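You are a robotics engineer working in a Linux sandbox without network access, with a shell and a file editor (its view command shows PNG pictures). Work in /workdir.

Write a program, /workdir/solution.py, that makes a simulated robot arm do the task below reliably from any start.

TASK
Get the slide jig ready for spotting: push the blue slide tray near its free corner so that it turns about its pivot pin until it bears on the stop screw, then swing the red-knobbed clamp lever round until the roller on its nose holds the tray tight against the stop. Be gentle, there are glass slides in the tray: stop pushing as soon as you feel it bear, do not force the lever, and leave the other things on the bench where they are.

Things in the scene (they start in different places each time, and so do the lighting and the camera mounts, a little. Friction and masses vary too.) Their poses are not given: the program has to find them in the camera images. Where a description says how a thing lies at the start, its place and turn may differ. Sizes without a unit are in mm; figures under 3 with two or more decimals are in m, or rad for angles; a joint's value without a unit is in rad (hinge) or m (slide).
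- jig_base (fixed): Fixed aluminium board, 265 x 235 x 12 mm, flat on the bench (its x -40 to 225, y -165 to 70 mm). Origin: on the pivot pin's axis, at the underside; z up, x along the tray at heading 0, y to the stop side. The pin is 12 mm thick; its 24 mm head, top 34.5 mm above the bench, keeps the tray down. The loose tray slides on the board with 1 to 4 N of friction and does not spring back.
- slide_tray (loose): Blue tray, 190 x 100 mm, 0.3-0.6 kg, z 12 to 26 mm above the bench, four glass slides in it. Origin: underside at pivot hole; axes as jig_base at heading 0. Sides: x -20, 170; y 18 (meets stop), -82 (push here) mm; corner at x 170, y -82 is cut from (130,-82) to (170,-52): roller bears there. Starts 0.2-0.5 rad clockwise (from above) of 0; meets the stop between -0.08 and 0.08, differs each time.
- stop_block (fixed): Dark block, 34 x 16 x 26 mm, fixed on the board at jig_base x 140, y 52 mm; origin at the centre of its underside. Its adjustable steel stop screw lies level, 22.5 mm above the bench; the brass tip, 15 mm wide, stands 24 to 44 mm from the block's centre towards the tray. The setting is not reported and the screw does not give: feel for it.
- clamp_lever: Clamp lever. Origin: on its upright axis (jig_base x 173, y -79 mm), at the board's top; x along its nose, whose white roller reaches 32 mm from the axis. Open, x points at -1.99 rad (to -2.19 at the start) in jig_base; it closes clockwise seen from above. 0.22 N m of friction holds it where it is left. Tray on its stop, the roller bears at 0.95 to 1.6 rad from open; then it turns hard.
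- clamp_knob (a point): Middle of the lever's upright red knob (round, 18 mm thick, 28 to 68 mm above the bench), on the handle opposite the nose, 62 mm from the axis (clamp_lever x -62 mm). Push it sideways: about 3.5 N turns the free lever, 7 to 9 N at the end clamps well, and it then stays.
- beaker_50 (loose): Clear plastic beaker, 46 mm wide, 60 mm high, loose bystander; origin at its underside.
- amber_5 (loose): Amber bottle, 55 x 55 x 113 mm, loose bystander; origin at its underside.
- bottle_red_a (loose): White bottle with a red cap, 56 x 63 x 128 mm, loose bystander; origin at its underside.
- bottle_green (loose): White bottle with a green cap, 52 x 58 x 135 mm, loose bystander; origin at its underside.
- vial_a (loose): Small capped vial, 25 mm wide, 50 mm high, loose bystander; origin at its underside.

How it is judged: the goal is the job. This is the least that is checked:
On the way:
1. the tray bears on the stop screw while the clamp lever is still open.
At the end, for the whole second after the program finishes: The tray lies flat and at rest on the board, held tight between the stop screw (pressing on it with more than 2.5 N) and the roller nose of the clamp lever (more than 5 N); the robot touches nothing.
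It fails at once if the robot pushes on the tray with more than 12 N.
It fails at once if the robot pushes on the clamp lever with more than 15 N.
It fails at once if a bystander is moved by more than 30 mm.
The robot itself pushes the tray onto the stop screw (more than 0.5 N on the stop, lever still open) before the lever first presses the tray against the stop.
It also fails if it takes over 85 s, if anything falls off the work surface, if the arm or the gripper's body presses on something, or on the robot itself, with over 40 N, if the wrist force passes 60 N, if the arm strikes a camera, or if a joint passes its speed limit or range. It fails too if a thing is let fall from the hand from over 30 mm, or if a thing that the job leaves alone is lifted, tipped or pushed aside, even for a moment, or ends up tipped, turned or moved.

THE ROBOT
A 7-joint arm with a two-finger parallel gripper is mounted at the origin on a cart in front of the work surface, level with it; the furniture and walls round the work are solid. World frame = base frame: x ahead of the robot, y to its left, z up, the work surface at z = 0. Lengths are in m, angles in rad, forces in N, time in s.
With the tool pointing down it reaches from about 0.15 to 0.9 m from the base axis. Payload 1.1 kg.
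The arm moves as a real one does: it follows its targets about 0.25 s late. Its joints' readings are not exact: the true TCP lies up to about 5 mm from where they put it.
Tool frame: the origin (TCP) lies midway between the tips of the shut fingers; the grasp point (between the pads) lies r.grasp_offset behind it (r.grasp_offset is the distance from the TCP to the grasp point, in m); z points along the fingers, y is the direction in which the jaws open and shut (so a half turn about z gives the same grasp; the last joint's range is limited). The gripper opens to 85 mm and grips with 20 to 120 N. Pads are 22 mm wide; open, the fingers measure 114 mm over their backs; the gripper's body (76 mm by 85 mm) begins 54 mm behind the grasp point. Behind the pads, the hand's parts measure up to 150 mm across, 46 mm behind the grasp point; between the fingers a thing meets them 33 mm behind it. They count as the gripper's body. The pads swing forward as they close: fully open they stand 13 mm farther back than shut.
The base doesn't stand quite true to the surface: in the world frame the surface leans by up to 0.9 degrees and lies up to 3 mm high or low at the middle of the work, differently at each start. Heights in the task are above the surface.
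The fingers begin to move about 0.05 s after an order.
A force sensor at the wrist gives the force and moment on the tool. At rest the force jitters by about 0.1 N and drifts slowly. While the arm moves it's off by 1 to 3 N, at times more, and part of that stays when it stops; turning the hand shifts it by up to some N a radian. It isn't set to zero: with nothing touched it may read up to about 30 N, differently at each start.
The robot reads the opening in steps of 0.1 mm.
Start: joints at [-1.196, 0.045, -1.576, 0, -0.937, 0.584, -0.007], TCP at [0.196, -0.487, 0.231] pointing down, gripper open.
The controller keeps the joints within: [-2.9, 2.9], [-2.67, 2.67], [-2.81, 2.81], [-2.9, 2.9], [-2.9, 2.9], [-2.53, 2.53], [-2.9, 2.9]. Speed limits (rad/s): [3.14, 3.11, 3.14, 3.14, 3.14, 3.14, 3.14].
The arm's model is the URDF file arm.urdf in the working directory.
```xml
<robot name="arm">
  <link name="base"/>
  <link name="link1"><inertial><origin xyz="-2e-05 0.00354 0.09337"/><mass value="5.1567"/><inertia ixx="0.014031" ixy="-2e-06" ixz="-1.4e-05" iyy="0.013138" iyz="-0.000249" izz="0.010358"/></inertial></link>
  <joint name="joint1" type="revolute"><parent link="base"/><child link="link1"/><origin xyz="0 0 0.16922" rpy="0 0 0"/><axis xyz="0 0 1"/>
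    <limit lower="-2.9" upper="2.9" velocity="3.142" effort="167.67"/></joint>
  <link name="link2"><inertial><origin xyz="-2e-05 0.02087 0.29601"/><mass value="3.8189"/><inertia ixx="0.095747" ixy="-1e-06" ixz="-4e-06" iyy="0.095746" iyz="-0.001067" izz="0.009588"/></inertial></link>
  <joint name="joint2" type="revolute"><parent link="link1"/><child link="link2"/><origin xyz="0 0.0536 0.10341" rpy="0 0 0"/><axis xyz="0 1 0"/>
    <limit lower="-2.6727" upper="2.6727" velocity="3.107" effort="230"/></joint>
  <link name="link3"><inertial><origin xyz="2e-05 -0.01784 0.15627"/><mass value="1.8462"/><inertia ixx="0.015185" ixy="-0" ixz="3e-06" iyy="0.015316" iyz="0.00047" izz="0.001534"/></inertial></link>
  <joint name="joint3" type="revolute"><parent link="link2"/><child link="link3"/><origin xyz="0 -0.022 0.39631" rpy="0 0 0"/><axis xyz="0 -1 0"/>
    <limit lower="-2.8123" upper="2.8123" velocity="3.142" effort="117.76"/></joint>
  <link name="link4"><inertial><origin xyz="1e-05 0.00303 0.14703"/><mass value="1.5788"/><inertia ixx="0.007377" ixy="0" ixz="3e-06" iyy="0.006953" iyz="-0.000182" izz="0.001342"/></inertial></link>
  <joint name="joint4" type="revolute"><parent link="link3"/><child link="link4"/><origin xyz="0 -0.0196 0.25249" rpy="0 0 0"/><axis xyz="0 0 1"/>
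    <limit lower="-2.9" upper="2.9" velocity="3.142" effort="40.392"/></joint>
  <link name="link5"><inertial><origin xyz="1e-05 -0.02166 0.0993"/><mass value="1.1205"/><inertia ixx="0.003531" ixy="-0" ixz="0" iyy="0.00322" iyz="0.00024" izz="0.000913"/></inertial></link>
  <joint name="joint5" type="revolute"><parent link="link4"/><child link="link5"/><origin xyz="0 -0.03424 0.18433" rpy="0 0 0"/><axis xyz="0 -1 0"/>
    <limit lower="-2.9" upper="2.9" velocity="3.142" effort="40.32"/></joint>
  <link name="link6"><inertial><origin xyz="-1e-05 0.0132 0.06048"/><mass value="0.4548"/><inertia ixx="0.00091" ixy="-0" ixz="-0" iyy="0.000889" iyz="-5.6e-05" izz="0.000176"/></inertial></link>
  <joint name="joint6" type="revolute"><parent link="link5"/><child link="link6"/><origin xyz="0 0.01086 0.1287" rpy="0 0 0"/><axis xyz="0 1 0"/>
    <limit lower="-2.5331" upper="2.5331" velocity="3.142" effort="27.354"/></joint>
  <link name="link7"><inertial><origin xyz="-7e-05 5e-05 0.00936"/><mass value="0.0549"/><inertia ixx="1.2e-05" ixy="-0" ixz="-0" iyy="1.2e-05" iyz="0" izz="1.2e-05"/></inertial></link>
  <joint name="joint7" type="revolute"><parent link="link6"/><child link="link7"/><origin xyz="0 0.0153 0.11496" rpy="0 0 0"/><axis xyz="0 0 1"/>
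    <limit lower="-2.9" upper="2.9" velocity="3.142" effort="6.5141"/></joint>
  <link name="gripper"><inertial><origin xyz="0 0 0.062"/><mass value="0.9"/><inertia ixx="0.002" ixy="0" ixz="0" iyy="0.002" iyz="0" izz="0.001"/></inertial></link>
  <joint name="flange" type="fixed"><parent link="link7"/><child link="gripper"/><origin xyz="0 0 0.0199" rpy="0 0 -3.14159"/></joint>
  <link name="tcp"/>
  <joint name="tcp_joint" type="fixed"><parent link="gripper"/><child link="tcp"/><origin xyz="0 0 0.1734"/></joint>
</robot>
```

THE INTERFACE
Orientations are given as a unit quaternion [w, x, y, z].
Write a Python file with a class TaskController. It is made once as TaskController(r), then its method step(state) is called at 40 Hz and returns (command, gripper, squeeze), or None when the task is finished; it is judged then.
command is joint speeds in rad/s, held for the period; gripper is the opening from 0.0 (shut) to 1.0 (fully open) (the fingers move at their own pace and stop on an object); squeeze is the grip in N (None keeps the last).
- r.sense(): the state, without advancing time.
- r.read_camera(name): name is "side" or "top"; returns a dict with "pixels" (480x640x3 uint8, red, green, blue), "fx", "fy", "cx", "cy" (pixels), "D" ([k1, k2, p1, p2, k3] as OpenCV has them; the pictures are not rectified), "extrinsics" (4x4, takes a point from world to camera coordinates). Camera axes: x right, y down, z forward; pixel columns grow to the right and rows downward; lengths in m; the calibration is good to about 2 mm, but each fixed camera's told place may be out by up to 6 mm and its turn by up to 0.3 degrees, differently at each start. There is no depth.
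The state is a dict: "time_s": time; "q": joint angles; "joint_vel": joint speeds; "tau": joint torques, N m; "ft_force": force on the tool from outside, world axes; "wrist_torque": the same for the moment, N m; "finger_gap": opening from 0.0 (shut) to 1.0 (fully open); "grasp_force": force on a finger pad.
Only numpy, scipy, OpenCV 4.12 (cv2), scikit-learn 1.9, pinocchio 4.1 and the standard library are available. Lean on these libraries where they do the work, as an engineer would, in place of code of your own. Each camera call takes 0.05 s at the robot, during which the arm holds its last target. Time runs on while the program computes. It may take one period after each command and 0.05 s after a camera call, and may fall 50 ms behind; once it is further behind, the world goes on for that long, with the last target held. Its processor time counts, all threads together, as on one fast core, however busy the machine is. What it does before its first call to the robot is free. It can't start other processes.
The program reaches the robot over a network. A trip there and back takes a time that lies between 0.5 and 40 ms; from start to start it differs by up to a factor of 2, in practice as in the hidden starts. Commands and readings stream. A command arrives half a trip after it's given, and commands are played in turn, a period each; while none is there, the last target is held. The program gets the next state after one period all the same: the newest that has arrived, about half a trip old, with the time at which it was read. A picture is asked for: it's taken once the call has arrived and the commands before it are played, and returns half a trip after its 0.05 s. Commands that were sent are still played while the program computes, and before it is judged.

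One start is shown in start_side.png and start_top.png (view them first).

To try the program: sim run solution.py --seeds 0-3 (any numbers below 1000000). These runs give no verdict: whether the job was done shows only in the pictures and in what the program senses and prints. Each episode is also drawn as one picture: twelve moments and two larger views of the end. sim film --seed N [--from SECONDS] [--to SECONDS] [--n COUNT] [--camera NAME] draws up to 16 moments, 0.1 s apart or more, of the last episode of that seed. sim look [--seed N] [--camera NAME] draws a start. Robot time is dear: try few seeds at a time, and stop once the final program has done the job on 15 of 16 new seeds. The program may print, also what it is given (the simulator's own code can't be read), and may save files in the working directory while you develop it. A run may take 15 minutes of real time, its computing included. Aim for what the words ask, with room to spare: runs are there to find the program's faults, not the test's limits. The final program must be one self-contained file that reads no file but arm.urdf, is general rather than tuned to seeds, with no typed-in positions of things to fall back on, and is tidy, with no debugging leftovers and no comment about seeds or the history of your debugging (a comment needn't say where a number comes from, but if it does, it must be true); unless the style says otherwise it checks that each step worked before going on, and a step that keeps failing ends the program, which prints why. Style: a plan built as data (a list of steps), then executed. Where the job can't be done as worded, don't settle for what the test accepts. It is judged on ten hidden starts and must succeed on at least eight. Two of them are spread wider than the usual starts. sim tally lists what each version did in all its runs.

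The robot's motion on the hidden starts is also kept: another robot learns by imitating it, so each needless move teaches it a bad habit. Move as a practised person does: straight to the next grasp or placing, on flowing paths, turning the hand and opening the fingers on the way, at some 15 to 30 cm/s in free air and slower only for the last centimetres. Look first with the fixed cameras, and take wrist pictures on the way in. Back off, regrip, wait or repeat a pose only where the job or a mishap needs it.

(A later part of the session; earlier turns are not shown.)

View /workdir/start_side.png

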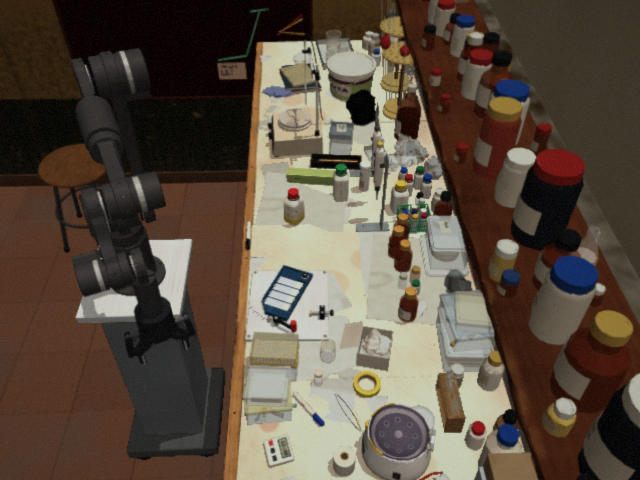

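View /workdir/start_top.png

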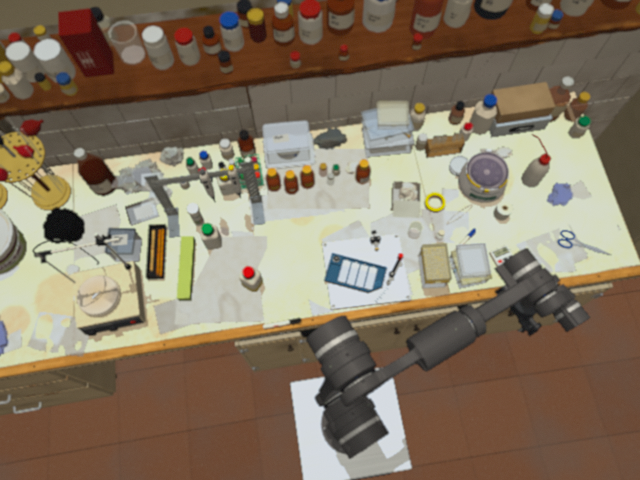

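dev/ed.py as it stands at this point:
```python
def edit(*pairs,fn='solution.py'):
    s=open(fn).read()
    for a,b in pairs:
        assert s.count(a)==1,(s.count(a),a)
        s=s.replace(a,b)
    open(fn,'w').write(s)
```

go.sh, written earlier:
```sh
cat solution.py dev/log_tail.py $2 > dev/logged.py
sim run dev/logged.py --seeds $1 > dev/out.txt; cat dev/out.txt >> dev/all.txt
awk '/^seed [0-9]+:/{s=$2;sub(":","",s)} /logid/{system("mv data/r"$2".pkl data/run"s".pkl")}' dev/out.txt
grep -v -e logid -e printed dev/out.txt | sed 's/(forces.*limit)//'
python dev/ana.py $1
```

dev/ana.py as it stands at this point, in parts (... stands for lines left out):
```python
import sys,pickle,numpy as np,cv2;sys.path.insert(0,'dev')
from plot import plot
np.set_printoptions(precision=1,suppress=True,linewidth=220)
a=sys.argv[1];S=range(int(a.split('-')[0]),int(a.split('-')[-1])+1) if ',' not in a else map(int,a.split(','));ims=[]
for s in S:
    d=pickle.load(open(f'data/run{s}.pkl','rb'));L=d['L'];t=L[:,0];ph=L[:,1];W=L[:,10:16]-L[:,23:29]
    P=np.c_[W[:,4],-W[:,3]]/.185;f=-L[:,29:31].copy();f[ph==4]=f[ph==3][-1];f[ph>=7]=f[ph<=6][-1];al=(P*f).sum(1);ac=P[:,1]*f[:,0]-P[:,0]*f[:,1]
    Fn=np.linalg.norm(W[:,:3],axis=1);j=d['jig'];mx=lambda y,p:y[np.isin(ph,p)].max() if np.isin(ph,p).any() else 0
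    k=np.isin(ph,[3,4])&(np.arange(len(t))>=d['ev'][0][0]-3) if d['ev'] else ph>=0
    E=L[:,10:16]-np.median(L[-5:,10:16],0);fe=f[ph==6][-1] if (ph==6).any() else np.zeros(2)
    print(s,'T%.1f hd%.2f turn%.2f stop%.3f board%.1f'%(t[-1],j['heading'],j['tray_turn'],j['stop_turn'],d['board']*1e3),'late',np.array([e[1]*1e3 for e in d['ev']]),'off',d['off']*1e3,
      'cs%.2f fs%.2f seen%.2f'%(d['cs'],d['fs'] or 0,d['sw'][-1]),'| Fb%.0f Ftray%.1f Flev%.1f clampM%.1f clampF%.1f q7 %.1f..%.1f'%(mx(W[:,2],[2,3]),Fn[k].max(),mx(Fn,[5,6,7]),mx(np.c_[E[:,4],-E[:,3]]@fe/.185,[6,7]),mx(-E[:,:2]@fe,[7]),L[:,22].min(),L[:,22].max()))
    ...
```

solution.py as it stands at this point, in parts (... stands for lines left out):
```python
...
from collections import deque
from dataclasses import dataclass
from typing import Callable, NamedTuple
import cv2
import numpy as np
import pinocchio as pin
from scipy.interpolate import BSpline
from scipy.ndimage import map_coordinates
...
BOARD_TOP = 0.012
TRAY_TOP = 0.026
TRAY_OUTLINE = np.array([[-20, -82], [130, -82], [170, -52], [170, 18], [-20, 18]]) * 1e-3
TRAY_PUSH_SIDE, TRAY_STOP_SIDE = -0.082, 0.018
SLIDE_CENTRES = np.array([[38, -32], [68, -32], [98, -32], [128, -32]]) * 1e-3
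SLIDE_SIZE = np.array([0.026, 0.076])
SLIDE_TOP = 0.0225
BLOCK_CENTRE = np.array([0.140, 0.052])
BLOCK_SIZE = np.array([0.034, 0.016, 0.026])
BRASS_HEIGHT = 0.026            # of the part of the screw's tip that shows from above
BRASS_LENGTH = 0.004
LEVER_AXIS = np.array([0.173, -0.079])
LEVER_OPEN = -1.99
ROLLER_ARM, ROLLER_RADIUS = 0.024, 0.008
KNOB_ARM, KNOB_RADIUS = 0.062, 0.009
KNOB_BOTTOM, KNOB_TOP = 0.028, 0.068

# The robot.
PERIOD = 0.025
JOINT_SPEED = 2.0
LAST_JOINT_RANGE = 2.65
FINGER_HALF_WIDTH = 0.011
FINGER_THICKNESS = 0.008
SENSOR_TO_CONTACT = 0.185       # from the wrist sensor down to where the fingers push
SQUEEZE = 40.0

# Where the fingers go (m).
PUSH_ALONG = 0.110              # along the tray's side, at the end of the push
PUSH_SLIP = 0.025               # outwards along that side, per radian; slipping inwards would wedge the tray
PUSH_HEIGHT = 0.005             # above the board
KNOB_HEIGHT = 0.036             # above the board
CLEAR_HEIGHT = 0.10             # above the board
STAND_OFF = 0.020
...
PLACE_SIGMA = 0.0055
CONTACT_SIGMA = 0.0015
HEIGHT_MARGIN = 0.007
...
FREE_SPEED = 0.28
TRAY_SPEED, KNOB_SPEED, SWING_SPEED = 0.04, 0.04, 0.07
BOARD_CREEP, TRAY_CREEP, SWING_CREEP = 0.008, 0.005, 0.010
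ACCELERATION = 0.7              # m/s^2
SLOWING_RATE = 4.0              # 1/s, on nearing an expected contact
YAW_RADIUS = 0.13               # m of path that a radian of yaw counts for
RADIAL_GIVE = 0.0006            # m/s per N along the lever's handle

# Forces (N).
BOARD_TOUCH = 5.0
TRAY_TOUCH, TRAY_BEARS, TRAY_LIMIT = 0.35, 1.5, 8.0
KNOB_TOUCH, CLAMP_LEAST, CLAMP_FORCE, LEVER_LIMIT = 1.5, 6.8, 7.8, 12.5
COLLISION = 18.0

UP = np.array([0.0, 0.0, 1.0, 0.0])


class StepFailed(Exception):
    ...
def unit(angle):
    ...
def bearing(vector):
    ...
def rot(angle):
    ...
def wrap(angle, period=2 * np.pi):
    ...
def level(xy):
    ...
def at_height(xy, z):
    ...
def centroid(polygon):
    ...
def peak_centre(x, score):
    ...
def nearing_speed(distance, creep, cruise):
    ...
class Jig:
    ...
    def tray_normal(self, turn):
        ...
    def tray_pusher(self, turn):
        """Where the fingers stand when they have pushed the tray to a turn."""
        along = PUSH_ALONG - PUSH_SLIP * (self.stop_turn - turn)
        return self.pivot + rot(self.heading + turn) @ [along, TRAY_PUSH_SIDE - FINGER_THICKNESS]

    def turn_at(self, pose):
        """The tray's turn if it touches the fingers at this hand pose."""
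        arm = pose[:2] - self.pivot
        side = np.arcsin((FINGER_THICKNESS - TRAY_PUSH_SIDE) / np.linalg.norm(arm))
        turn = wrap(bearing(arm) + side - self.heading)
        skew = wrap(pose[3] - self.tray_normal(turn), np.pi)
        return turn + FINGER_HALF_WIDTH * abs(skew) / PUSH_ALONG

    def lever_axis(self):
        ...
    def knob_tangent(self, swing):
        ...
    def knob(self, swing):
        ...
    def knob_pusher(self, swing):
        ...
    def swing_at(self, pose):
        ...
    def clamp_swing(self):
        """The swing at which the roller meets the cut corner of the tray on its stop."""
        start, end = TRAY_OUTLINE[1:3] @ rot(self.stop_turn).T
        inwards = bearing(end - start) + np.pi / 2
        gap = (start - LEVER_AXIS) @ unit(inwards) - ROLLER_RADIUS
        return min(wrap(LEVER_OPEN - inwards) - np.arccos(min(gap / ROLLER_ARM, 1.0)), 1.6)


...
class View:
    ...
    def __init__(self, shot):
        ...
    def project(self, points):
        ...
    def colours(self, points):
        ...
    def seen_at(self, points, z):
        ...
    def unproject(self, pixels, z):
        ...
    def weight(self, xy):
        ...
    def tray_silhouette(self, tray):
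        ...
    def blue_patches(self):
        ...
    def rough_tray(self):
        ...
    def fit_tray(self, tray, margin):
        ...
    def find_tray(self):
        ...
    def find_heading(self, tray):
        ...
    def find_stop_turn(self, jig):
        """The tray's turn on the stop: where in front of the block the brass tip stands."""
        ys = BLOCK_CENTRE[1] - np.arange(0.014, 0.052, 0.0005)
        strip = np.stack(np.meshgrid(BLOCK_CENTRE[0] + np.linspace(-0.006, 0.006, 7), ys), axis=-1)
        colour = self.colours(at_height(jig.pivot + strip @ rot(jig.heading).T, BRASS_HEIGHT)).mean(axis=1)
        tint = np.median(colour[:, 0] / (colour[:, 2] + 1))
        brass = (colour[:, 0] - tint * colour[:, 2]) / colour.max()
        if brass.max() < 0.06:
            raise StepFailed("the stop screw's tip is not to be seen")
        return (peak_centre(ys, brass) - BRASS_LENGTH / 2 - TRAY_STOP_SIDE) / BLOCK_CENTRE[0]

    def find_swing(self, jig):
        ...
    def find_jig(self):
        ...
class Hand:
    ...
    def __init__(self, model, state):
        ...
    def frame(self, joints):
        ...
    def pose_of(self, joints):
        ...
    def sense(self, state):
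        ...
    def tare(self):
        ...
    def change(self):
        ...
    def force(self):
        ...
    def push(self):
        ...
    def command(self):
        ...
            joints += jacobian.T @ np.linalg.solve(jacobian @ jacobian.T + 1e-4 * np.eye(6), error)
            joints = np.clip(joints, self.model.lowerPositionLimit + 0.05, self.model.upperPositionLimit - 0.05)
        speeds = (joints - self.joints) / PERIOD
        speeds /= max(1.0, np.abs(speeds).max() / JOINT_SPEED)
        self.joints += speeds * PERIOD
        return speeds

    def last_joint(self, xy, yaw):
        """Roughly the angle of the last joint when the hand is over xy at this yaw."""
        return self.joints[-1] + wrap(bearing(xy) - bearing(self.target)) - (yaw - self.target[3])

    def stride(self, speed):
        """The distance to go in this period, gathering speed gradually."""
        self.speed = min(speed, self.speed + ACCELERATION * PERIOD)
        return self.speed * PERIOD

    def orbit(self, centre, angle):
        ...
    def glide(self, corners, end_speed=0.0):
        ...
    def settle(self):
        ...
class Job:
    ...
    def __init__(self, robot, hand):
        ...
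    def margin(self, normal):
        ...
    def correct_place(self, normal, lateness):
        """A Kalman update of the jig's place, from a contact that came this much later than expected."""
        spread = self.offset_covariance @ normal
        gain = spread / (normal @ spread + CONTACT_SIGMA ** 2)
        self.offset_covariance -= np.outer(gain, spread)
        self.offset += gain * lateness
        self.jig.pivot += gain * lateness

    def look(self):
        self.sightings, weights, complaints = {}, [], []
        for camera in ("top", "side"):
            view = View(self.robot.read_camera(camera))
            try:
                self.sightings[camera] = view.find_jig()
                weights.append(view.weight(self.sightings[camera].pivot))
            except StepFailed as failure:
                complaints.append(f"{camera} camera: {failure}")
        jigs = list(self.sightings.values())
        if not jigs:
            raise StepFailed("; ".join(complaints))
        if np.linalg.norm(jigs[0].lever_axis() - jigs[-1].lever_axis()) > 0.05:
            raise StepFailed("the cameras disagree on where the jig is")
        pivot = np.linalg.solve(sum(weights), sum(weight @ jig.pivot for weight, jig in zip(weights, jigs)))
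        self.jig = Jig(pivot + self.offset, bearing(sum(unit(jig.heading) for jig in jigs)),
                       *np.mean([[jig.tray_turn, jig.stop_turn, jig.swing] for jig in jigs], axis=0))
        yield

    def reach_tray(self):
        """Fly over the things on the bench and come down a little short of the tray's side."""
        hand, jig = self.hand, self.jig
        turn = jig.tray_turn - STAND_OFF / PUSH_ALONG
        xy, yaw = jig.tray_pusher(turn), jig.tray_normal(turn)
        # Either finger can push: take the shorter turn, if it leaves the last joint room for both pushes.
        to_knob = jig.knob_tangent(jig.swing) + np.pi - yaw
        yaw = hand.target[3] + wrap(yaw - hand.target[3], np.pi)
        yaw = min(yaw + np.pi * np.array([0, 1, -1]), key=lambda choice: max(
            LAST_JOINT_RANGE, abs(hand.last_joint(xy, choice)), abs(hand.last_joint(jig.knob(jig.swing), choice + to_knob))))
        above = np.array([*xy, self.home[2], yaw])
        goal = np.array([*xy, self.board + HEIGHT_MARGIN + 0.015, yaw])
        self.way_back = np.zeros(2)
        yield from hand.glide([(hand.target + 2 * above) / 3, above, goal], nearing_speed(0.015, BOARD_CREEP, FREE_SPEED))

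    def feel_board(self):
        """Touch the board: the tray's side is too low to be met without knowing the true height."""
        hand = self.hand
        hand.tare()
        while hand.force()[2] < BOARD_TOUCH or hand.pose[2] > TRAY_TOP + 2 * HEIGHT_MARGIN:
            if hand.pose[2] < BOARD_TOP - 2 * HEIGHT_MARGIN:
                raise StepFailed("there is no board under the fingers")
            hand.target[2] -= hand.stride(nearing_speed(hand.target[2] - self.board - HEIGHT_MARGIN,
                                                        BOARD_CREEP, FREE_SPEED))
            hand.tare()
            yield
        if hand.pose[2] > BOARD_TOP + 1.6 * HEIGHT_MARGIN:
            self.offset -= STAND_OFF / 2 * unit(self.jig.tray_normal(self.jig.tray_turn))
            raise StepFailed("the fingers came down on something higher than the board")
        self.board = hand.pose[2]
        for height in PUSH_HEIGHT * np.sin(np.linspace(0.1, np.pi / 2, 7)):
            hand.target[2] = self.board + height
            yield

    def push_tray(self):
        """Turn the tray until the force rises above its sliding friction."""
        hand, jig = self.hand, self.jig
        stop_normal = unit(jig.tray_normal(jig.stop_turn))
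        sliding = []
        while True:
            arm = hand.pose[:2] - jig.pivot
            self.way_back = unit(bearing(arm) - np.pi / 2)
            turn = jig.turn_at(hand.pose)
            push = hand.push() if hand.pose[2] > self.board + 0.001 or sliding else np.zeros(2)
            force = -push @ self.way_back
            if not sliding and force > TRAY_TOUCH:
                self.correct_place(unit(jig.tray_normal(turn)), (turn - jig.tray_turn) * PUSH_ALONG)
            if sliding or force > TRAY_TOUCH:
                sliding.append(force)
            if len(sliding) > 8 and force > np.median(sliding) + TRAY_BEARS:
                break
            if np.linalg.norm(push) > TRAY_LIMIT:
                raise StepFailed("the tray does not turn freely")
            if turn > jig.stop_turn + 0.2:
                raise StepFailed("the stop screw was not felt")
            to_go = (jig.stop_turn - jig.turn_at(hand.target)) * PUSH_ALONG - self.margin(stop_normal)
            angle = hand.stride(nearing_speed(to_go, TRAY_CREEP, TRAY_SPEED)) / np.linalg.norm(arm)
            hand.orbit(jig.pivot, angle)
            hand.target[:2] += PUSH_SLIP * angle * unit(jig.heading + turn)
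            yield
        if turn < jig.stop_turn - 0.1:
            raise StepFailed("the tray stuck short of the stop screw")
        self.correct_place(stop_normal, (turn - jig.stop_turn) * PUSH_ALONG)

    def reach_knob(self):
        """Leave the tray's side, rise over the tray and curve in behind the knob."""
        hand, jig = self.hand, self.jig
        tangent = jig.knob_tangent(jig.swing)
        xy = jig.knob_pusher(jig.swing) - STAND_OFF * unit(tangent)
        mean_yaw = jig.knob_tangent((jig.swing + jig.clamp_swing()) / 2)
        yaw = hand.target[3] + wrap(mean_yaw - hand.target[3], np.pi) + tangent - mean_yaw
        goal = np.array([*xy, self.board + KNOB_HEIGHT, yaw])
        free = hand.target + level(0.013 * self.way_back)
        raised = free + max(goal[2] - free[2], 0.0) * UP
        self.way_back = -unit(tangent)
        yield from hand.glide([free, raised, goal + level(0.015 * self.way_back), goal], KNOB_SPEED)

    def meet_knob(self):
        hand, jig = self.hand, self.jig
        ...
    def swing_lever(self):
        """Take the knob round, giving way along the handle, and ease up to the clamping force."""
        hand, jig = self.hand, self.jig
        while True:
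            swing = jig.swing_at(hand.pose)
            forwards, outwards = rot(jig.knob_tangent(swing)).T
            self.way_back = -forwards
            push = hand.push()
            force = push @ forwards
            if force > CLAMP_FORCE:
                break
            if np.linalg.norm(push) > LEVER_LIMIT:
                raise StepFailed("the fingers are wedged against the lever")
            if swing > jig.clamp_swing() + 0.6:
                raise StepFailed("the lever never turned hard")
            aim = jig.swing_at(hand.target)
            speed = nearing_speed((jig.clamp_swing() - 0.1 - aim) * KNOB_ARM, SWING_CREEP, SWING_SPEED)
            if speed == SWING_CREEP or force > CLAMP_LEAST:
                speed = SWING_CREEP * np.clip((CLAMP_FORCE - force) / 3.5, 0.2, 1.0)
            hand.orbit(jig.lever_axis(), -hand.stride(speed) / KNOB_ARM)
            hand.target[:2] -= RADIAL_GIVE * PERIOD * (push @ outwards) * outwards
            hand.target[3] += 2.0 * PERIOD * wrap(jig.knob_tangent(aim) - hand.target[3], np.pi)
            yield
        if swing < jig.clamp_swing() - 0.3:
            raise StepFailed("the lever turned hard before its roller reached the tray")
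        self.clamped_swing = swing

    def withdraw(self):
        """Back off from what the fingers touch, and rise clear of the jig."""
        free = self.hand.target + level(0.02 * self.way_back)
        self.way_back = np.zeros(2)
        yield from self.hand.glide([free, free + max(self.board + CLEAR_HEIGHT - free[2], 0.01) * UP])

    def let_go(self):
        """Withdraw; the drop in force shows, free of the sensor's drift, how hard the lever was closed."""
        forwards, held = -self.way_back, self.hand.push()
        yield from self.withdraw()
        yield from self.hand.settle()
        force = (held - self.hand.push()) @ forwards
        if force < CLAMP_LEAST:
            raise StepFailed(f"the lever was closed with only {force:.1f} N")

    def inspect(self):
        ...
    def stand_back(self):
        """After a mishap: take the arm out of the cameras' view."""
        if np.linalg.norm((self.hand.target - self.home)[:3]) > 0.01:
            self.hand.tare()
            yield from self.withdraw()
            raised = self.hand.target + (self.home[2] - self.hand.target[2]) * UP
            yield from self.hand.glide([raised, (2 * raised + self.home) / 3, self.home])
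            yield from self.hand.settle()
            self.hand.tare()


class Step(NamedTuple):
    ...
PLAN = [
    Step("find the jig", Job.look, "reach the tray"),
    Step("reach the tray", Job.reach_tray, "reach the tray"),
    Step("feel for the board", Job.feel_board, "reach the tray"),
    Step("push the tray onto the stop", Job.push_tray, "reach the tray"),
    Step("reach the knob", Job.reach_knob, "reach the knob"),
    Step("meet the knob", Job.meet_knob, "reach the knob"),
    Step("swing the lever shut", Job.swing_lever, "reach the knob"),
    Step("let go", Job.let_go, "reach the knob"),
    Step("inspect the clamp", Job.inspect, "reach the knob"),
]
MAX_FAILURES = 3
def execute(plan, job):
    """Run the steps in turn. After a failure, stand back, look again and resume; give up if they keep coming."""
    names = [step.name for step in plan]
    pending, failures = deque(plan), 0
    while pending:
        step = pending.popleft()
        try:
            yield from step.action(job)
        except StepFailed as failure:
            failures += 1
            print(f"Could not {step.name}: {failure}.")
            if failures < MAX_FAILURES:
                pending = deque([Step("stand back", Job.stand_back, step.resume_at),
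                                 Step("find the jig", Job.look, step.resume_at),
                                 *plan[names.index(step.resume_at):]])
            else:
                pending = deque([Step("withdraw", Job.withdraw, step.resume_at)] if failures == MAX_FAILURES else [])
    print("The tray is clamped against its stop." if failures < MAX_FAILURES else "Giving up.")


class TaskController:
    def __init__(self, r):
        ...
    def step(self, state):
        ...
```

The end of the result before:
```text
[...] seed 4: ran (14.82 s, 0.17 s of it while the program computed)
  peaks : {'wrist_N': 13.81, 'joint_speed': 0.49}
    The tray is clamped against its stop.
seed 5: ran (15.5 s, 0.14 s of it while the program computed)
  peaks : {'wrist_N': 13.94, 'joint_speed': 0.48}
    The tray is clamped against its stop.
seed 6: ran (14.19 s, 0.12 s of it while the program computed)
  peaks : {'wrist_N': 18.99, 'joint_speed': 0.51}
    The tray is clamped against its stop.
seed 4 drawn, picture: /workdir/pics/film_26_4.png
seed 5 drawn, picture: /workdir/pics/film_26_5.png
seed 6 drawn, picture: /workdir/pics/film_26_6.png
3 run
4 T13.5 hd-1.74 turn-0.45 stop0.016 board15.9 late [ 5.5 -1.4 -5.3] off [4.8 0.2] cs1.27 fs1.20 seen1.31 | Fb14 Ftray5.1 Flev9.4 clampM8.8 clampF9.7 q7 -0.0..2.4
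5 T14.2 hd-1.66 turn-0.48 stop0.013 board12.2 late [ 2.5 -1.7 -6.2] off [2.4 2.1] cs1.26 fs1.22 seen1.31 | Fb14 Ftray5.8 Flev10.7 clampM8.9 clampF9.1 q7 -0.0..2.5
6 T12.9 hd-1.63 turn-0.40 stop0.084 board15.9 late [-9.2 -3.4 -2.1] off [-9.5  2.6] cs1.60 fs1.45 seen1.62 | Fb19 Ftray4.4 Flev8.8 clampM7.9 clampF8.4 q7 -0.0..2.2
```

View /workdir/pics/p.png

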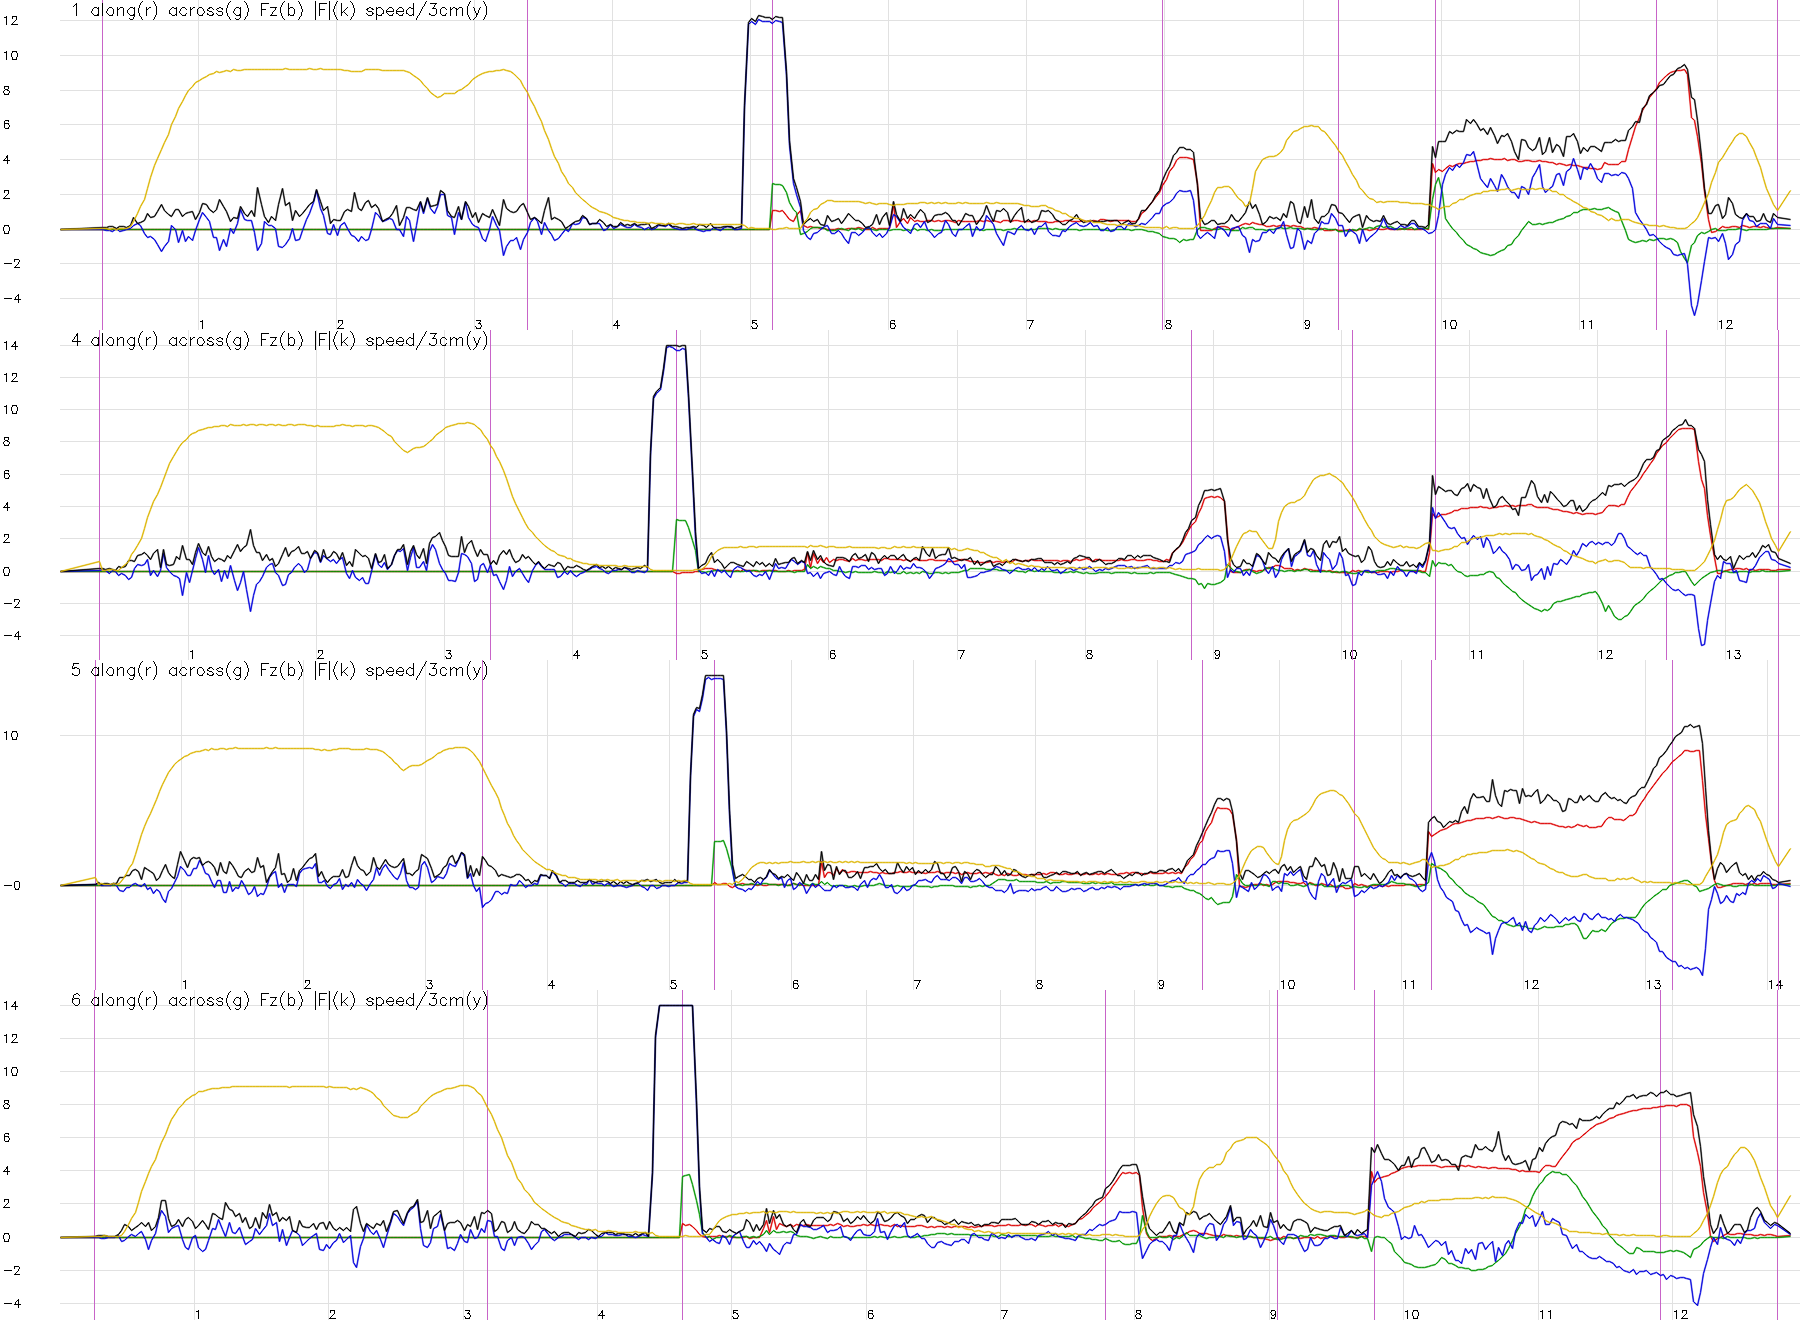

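```bash
cd /workdir; python - <<'E'
import sys,pickle,numpy as np;sys.path[:0]=['dev','.']
from solution import *
np.set_printoptions(precision=2,suppress=True,linewidth=220)
for s in (0,4,6):
    d=pickle.load(open(f'data/run{s}.pkl','rb'));L=d['L'];j=Jig(**d['jig']);L=L[L[:,1]==6][-42::3];W=L[:,10:16]-L[:,23:29]
    print(s,np.array([j.swing_at(p) for p in L[:,6:10]])*62);print(' ',-(np.c_[W[:,4],-W[:,3]]/.185*L[:,29:31]).sum(1))
from ed import edit
edit(("FINGER_THICKNESS = 0.008\n","TIP_THICKNESS = 0.009           # of one finger, where it meets the tray\nFINGER_THICKNESS = 0.013        # higher up, where it meets the knob\n"),
("TRAY_PUSH_SIDE - FINGER_THICKNESS]","TRAY_PUSH_SIDE - TIP_THICKNESS]"),
("(FINGER_THICKNESS - TRAY_PUSH_SIDE)","(TIP_THICKNESS - TRAY_PUSH_SIDE)"),
("SENSOR_TO_CONTACT = 0.185 ","SENSOR_TO_CONTACT = 0.180 "),
("BRASS_LENGTH = 0.004","BRASS_TO_FACE = 0.003           # from the middle of that part to the face on which the tray bears"),
("BRASS_LENGTH / 2","BRASS_TO_FACE"),
("LEVER_OPEN = -1.99\n","LEVER_OPEN = -1.99\nLAST_BEARING_SWING = 1.6\nDEAD_CENTRE_SWING = 1.95        # beyond this the roller would let the tray go again\n"),
("1.0)), 1.6)","1.0)), LAST_BEARING_SWING)"),
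("1.5, 6.8, 7.8, 12.5","1.5, 6.5, 8.2, 12.0"),
('''    def last_joint(self, xy, yaw):
        """Roughly the angle of the last joint when the hand is over xy at this yaw."""
        return self.joints[-1] + wrap(bearing(xy) - bearing(self.target)) - (yaw - self.target[3])
''','''    def choose_yaw(self, heading, stations):
        """The yaw for pushing along a heading, with either finger.

        It is the nearest that leaves the last joint room at each station: (xy, further turn of the hand).
        """
        def strain(yaw):
            return max(LAST_JOINT_RANGE, *(
                abs(self.joints[-1] + wrap(bearing(xy) - bearing(self.target)) - (yaw + turn - self.target[3]))
                for xy, turn in stations))

        nearest = self.target[3] + wrap(heading - self.target[3], np.pi)
        return min([nearest, nearest + np.pi, nearest - np.pi], key=strain)
'''),
('''        xy, yaw = jig.tray_pusher(turn), jig.tray_normal(turn)
        # Either finger can push: take the shorter turn, if it leaves the last joint room for both pushes.
        to_knob = jig.knob_tangent(jig.swing) + np.pi - yaw
        yaw = hand.target[3] + wrap(yaw - hand.target[3], np.pi)
        yaw = min(yaw + np.pi * np.array([0, 1, -1]), key=lambda choice: max(
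            LAST_JOINT_RANGE, abs(hand.last_joint(xy, choice)), abs(hand.last_joint(jig.knob(jig.swing), choice + to_knob))))
''','''        xy, normal = jig.tray_pusher(turn), jig.tray_normal(turn)
        turn_to_knob = jig.knob_tangent(jig.swing) + np.pi - normal
        yaw = hand.choose_yaw(normal, [(xy, 0.0), (jig.knob(jig.swing), turn_to_knob)])
'''),
('''        goal = np.array([*xy, self.board + HEIGHT_MARGIN + 0.015, yaw])
        self.way_back = np.zeros(2)
        yield from hand.glide([(hand.target + 2 * above) / 3, above, goal], nearing_speed(0.015, BOARD_CREEP, FREE_SPEED))
''','''        goal = np.array([*xy, TRAY_TOP + HEIGHT_MARGIN, yaw])
        yield from hand.glide([(hand.target + 2 * above) / 3, above, goal], self.sinking_speed(goal[2]))
'''),
('''    def look(self):
''','''    def sinking_speed(self, z):
        return nearing_speed(z - self.board - HEIGHT_MARGIN, BOARD_CREEP, FREE_SPEED)

    def look(self):
        """Find the jig with both cameras; one will do if the other cannot see it."""
'''),
('''hand.stride(nearing_speed(hand.target[2] - self.board - HEIGHT_MARGIN,
                                                        BOARD_CREEP, FREE_SPEED))''','''hand.stride(self.sinking_speed(hand.target[2]))'''),
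('''        mean_yaw = jig.knob_tangent((jig.swing + jig.clamp_swing()) / 2)
        yaw = hand.target[3] + wrap(mean_yaw - hand.target[3], np.pi) + tangent - mean_yaw
''','''        sweep = jig.clamp_swing() - jig.swing
        yaw = sweep + hand.choose_yaw(tangent - sweep, [(jig.knob(jig.clamp_swing()), 0.0), (xy, sweep)])
'''),
('''        yield from hand.glide([free, raised, goal + level(0.015 * self.way_back), goal], KNOB_SPEED)

    def meet_knob(self):
''','''        behind = goal + level(0.015 * self.way_back) + (raised[2] - goal[2]) * UP
        yield from hand.glide([free, raised, behind, goal], KNOB_SPEED)

    def meet_knob(self):
        """Go straight on until the knob is felt."""
'''),
('''        hand, jig = self.hand, self.jig
        while True:
            swing = jig.swing_at(hand.pose)''','''        hand, jig = self.hand, self.jig
        recent = deque(maxlen=round(STOPPING_TIME / PERIOD) + 1)
        while True:
            swing = jig.swing_at(hand.pose)'''),
('''            if force > CLAMP_FORCE:
                break
''','''            recent.append(force)
            coming_force = force + (force - recent[0])
            if force > CLAMP_LEAST and coming_force > CLAMP_FORCE:
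                break
'''),
('''            if swing > jig.clamp_swing() + 0.6:
''','''            if swing > DEAD_CENTRE_SWING:
'''),
("JOINT_SPEED = 2.0\n","STOPPING_TIME = 0.15            # for which a rising force goes on rising after the order to let go\nJOINT_SPEED = 2.0\n"),
('''        yield from self.hand.glide([free, free + max(self.board + CLEAR_HEIGHT - free[2], 0.01) * UP])''',
'''        clear = free + max(self.board + CLEAR_HEIGHT - free[2], 0.01) * UP
        yield from self.hand.glide([(2 * self.hand.target + free) / 3, free, clear])'''),
('''            self.hand.tare()
            yield from self.withdraw()''','''            yield from self.withdraw()'''),
('''            failures += 1
''','''            failures += 1
            job.hand.speed = 0.0
'''),
)
E
sed -i 's#/\.185#/.18#g' dev/ana.py
python - <<'E'
import sys,pickle,numpy as np,glob;sys.path[:0]=['dev','.']
from solution import *
d=pickle.load(open('data/s7.pkl','rb'))
for f,n in [('start_top.png','top'),('start_side.png','side')]+[(f'pics/look_{i}.png','top') for i in range(3,34)]:
    c=dict(d[n]);c['pixels']=cv2.imread(f)[...,::-1]
    try:j=View(c).find_jig();print(f,np.round([*j.pivot,wrap(j.heading),j.tray_turn,j.stop_turn,j.swing],3))
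    except StepFailed as e:print(f,e)
E
bash dev/go.sh 23-26
```

View /workdir/pics/p.png

```text
0 [50.2  51.79 53.1  54.35 55.82 56.96 57.74 58.55 59.38 59.96 60.74 61.35 61.73 62.06]
  [3.92 3.82 3.75 3.91 3.86 3.77 3.8  3.77 4.08 4.57 4.49 5.24 6.25 7.34]
4 [50.43 54.91 58.81 62.04 64.48 66.37 67.77 68.93 70.29 71.64 72.64 73.04 73.44 73.78]
  [4.1  3.95 3.85 3.74 3.65 3.59 3.56 3.56 4.06 4.   4.54 5.5  6.3  7.26]
6 [74.92 78.87 82.03 84.25 85.98 86.91 87.57 88.14 88.58 88.93 89.22 89.47 89.7  89.83]
  [3.97 3.95 3.91 4.31 4.61 5.4  5.96 6.47 6.86 7.15 7.42 7.56 7.69 7.78]
start_top.png [ 0.491 -0.043 -1.657 -0.374 -0.004  0.135]
start_side.png [ 0.524 -0.073 -1.611 -0.378 -0.009  0.174]
pics/look_3.png [ 0.566  0.087 -1.494 -0.384  0.046  0.017]
pics/look_4.png [ 0.555  0.119 -1.603 -0.219  0.079  0.127]
pics/look_5.png [ 0.576 -0.048 -1.738 -0.252 -0.017  0.119]
pics/look_6.png [ 0.68   0.073 -1.894 -0.427 -0.006  0.029]
pics/look_7.png [ 0.582  0.052 -1.821 -0.451  0.053  0.017]
pics/look_8.png [ 0.603 -0.036 -1.758 -0.492  0.06   0.097]
pics/look_9.png [ 0.58   0.088 -1.502 -0.288 -0.026  0.141]
pics/look_10.png [ 0.561  0.035 -1.862 -0.393 -0.005  0.174]
pics/look_11.png [ 0.681  0.061 -1.734 -0.245  0.05   0.114]
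pics/look_12.png [ 0.68   0.038 -1.678 -0.322  0.066  0.211]
pics/look_13.png [ 0.6    0.138 -1.849 -0.329 -0.067  0.153]
pics/look_14.png [ 0.619  0.089 -1.828 -0.334  0.011  0.083]
pics/look_15.png [ 0.572 -0.006 -1.582 -0.216  0.02   0.021]
pics/look_16.png [ 0.626  0.032 -1.844 -0.455 -0.075  0.017]
pics/look_17.png [ 0.516  0.026 -1.622 -0.253  0.003  0.045]
pics/look_18.png [ 0.565 -0.006 -1.822 -0.412  0.071  0.046]
pics/look_19.png [ 0.633 -0.03  -1.663 -0.474 -0.065  0.018]
pics/look_20.png [ 0.656  0.042 -1.71  -0.251  0.036  0.117]
pics/look_21.png [ 0.553  0.027 -1.584 -0.452 -0.081  0.097]
pics/look_22.png [ 0.523 -0.031 -1.737 -0.426 -0.053  0.144]
pics/look_23.png [ 0.555  0.107 -1.808 -0.217 -0.036 -0.002]
pics/look_24.png [ 0.593  0.093 -1.757 -0.388 -0.08   0.163]
pics/look_25.png [ 0.556 -0.01  -1.651 -0.447 -0.057  0.046]
pics/look_26.png [ 0.527 -0.002 -1.661 -0.424 -0.021  0.003]
pics/look_27.png [ 0.634  0.065 -1.699 -0.305 -0.018  0.167]
pics/look_28.png [ 0.599  0.085 -1.803 -0.329  0.061  0.045]
pics/look_29.png [ 0.627  0.072 -1.553 -0.249 -0.038  0.045]
pics/look_30.png [ 0.618  0.122 -1.46  -0.243 -0.076  0.083]
pics/look_31.png [ 0.508 -0.056 -1.726 -0.237 -0.019  0.148]
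pics/look_32.png [ 0.578  0.067 -1.587 -0.469  0.036  0.009]
pics/look_33.png [ 0.599  0.085 -1.803 -0.329  0.061  0.045]
seed 23: ran (15.62 s, 0.14 s of it while the program computed)
  peaks : {'wrist_N': 18.94, 'joint_speed': 0.5}
    The tray is clamped against its stop.
seed 24: ran (15.12 s, 0.13 s of it while the program computed)
  peaks : {'wrist_N': 16.23, 'joint_speed': 0.52}
    The tray is clamped against its stop.
seed 25: ran (14.22 s, 0.14 s of it while the program computed)
  peaks : {'wrist_N': 13.58, 'joint_speed': 0.49}
    The tray is clamped against its stop.
seed 26: ran (15.64 s, 0.16 s of it while the program computed)
  peaks : {'wrist_N': 19.96, 'joint_speed': 0.49}
    The tray is clamped against its stop.
seed 23 drawn, picture: /workdir/pics/film_30_23.png
seed 24 drawn, picture: /workdir/pics/film_30_24.png
seed 25 drawn, picture: /workdir/pics/film_30_25.png
seed 26 drawn, picture: /workdir/pics/film_30_26.png
4 run
23 T14.3 hd-1.73 turn-0.43 stop0.063 board14.5 late [ 1.6 -2.3 -3.3] off [ 0.2 -0.5] cs1.49 fs1.54 seen1.59 | Fb19 Ftray4.8 Flev9.6 clampM7.9 clampF7.7 q7 -0.0..2.3
24 T13.8 hd-1.57 turn-0.47 stop-0.063 board12.2 late [ 5.  -2.7  3.4] off [ 1.4 -7.9] cs0.97 fs0.99 seen1.02 | Fb16 Ftray4.5 Flev9.6 clampM8.9 clampF8.6 q7 -0.0..2.2
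25 T12.9 hd-1.64 turn-0.27 stop0.031 board13.5 late [ 3.3 -2.6  4.3] off [ 0.3 -7.8] cs1.33 fs1.25 seen1.33 | Fb13 Ftray4.9 Flev8.8 clampM8.1 clampF7.6 q7 -0.0..2.1
26 T14.3 hd-1.48 turn-0.45 stop-0.077 board10.4 late [ 3.9 -1.5  1.2] off [ 2.2 -4. ] cs0.92 fs1.01 seen1.03 | Fb20 Ftray4.5 Flev9.1 clampM9.0 clampF8.9 q7 -0.0..2.1
```

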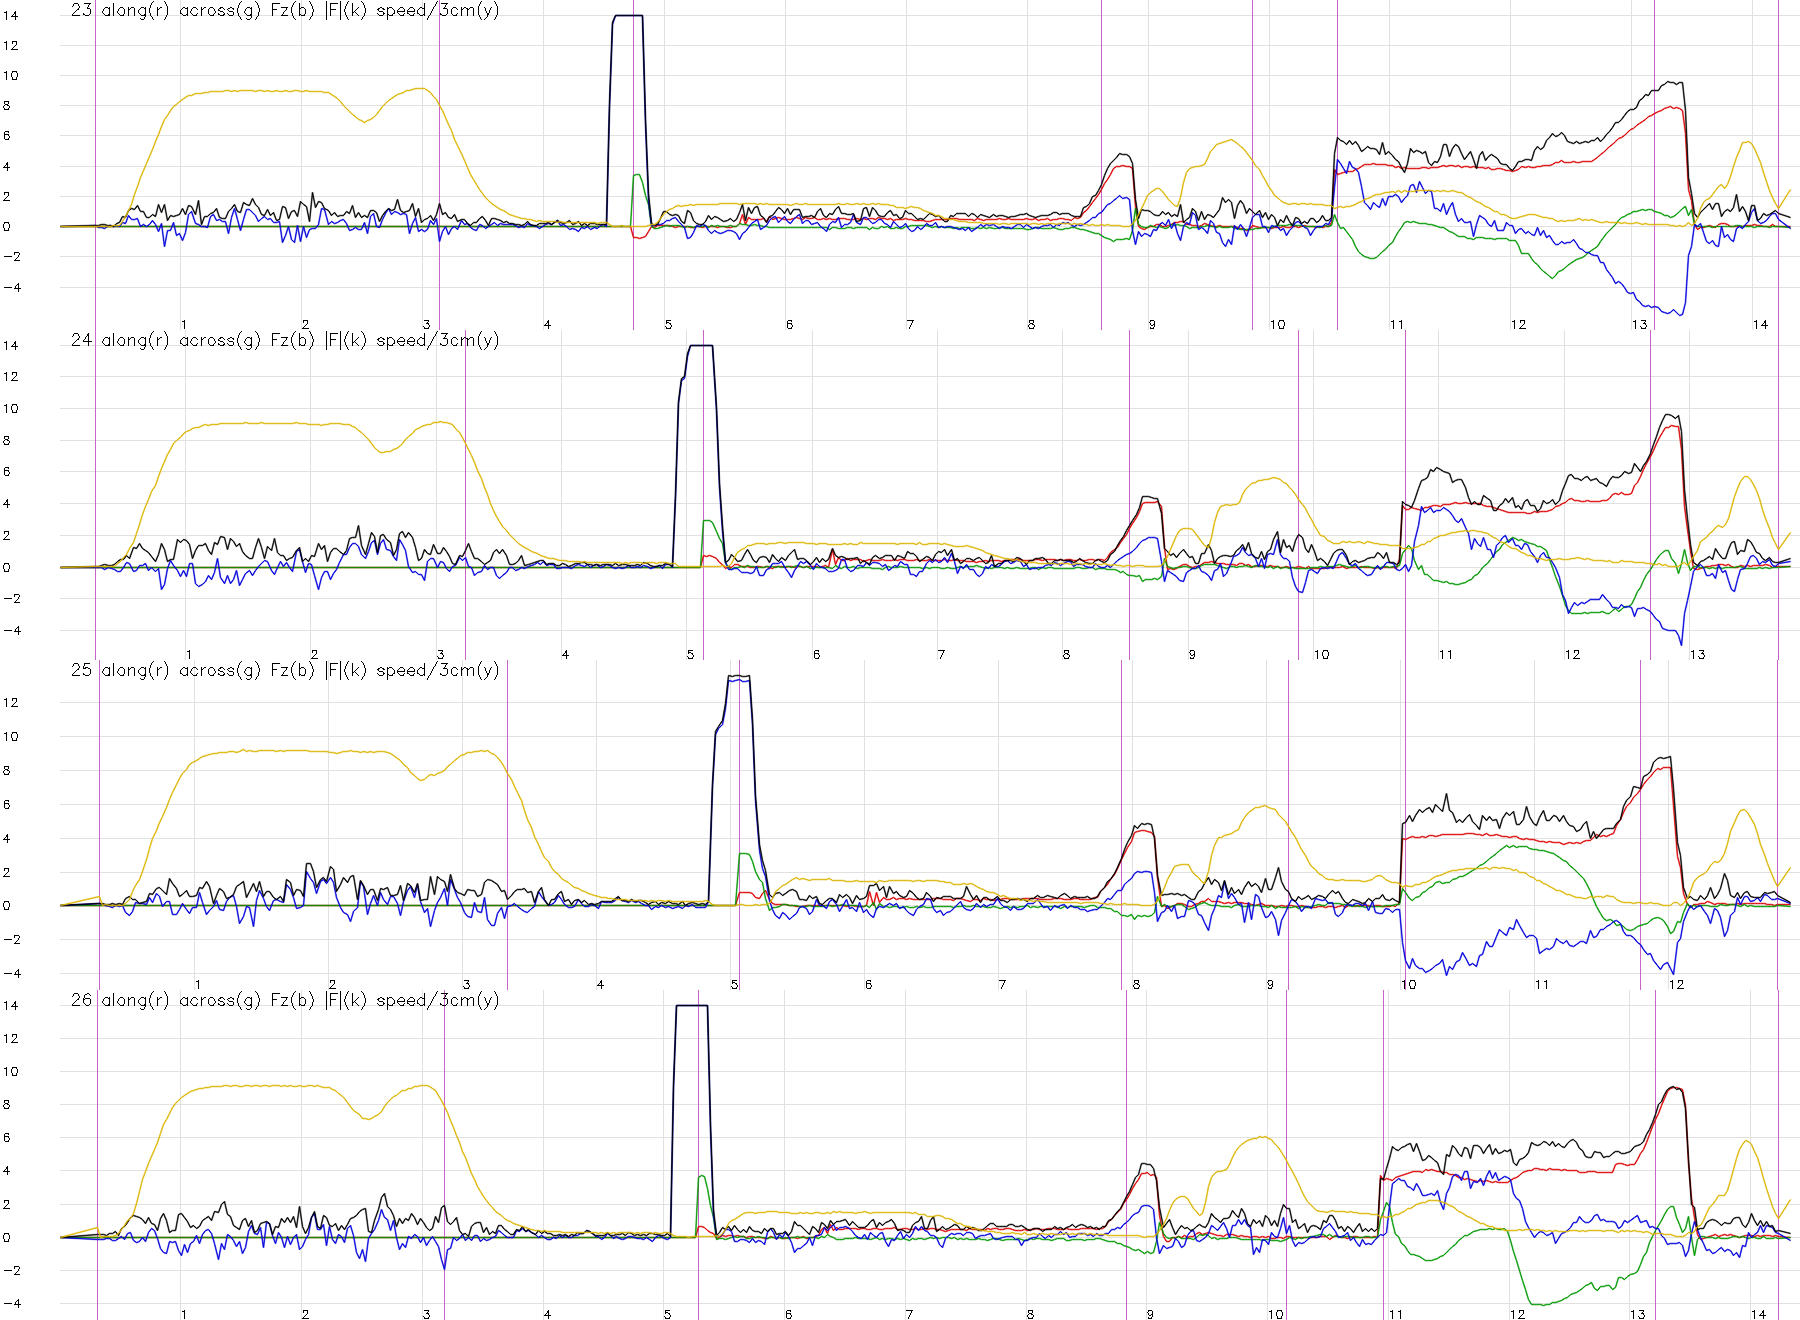

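```bash
cd /workdir; cat > dev/x.py <<'E'
def _once(a,after):
    n=[0]
    def g(job):
        n[0]+=1
        for i,_ in enumerate(a(job)):
            yield
            if n[0]==1 and i==after: break
        if n[0]==1: raise StepFailed("INJECTED")
    return g
PLAN[3]=PLAN[3]._replace(action=_once(PLAN[3].action,9999))
PLAN[8]=PLAN[8]._replace(action=_once(PLAN[8].action,9999))
E
bash dev/go.sh 27 dev/x.py
cat > dev/x.py <<'E'
_ji=Job.__init__
def _j(s,*a): _ji(s,*a);s.offset+=[0,OFF]
Job.__init__=_j
E
(cat dev/x.py; echo OFF=0.011) > dev/x1.py; (cat dev/x.py; echo OFF=-0.011) > dev/x2.py
bash dev/go.sh 30 dev/x1.py; bash dev/go.sh 36 dev/x2.py; python dev/ana.py 27,30,36 >/dev/null
```

View /workdir/pics/p.png

```text
seed 27: ran (32.95 s, 0.36 s of it while the program computed)
  peaks : {'wrist_N': 20.17, 'joint_speed': 0.48}
    Could not push the tray onto the stop: INJECTED.
    Could not inspect the clamp: INJECTED.
    The tray is clamped against its stop.
seed 27 drawn, picture: /workdir/pics/film_31_27.png
1 run
27 T31.6 hd-1.65 turn-0.05 stop-0.046 board11.5 late [-3.6 -2.2 -1.1 -0.8 -0.  -2.4] off [-5.2 -1.4] cs1.03 fs1.04 seen1.06 | Fb20 Ftray19.5 Flev9.9 clampM9.1 clampF9.2 q7 -0.0..2.1
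seed 30: ran (15.06 s, 0.15 s of it while the program computed)
  peaks : {'wrist_N': 20.48, 'joint_speed': 0.5}
    The tray is clamped against its stop.
seed 30 drawn, picture: /workdir/pics/film_32_30.png
1 run
30 T13.7 hd-1.54 turn-0.46 stop-0.060 board9.7 late [ 5.4 -3.8  6.2] off [ 0.6 -0.8] cs0.98 fs1.01 seen1.06 | Fb20 Ftray4.7 Flev10.0 clampM9.2 clampF9.0 q7 -0.0..2.2
seed 36: ran (13.81 s, 0.11 s of it while the program computed)
  peaks : {'wrist_N': 19.1, 'joint_speed': 0.47}
    The tray is clamped against its stop.
seed 36 drawn, picture: /workdir/pics/film_33_36.png
1 run
36 T12.5 hd-1.61 turn-0.25 stop-0.021 board15.8 late [ 0.2  0.1 -6.9] off [ 1.6 -4.4] cs1.12 fs1.15 seen1.18 | Fb19 Ftray4.1 Flev9.1 clampM8.7 clampF9.3 q7 -0.0..1.8
```

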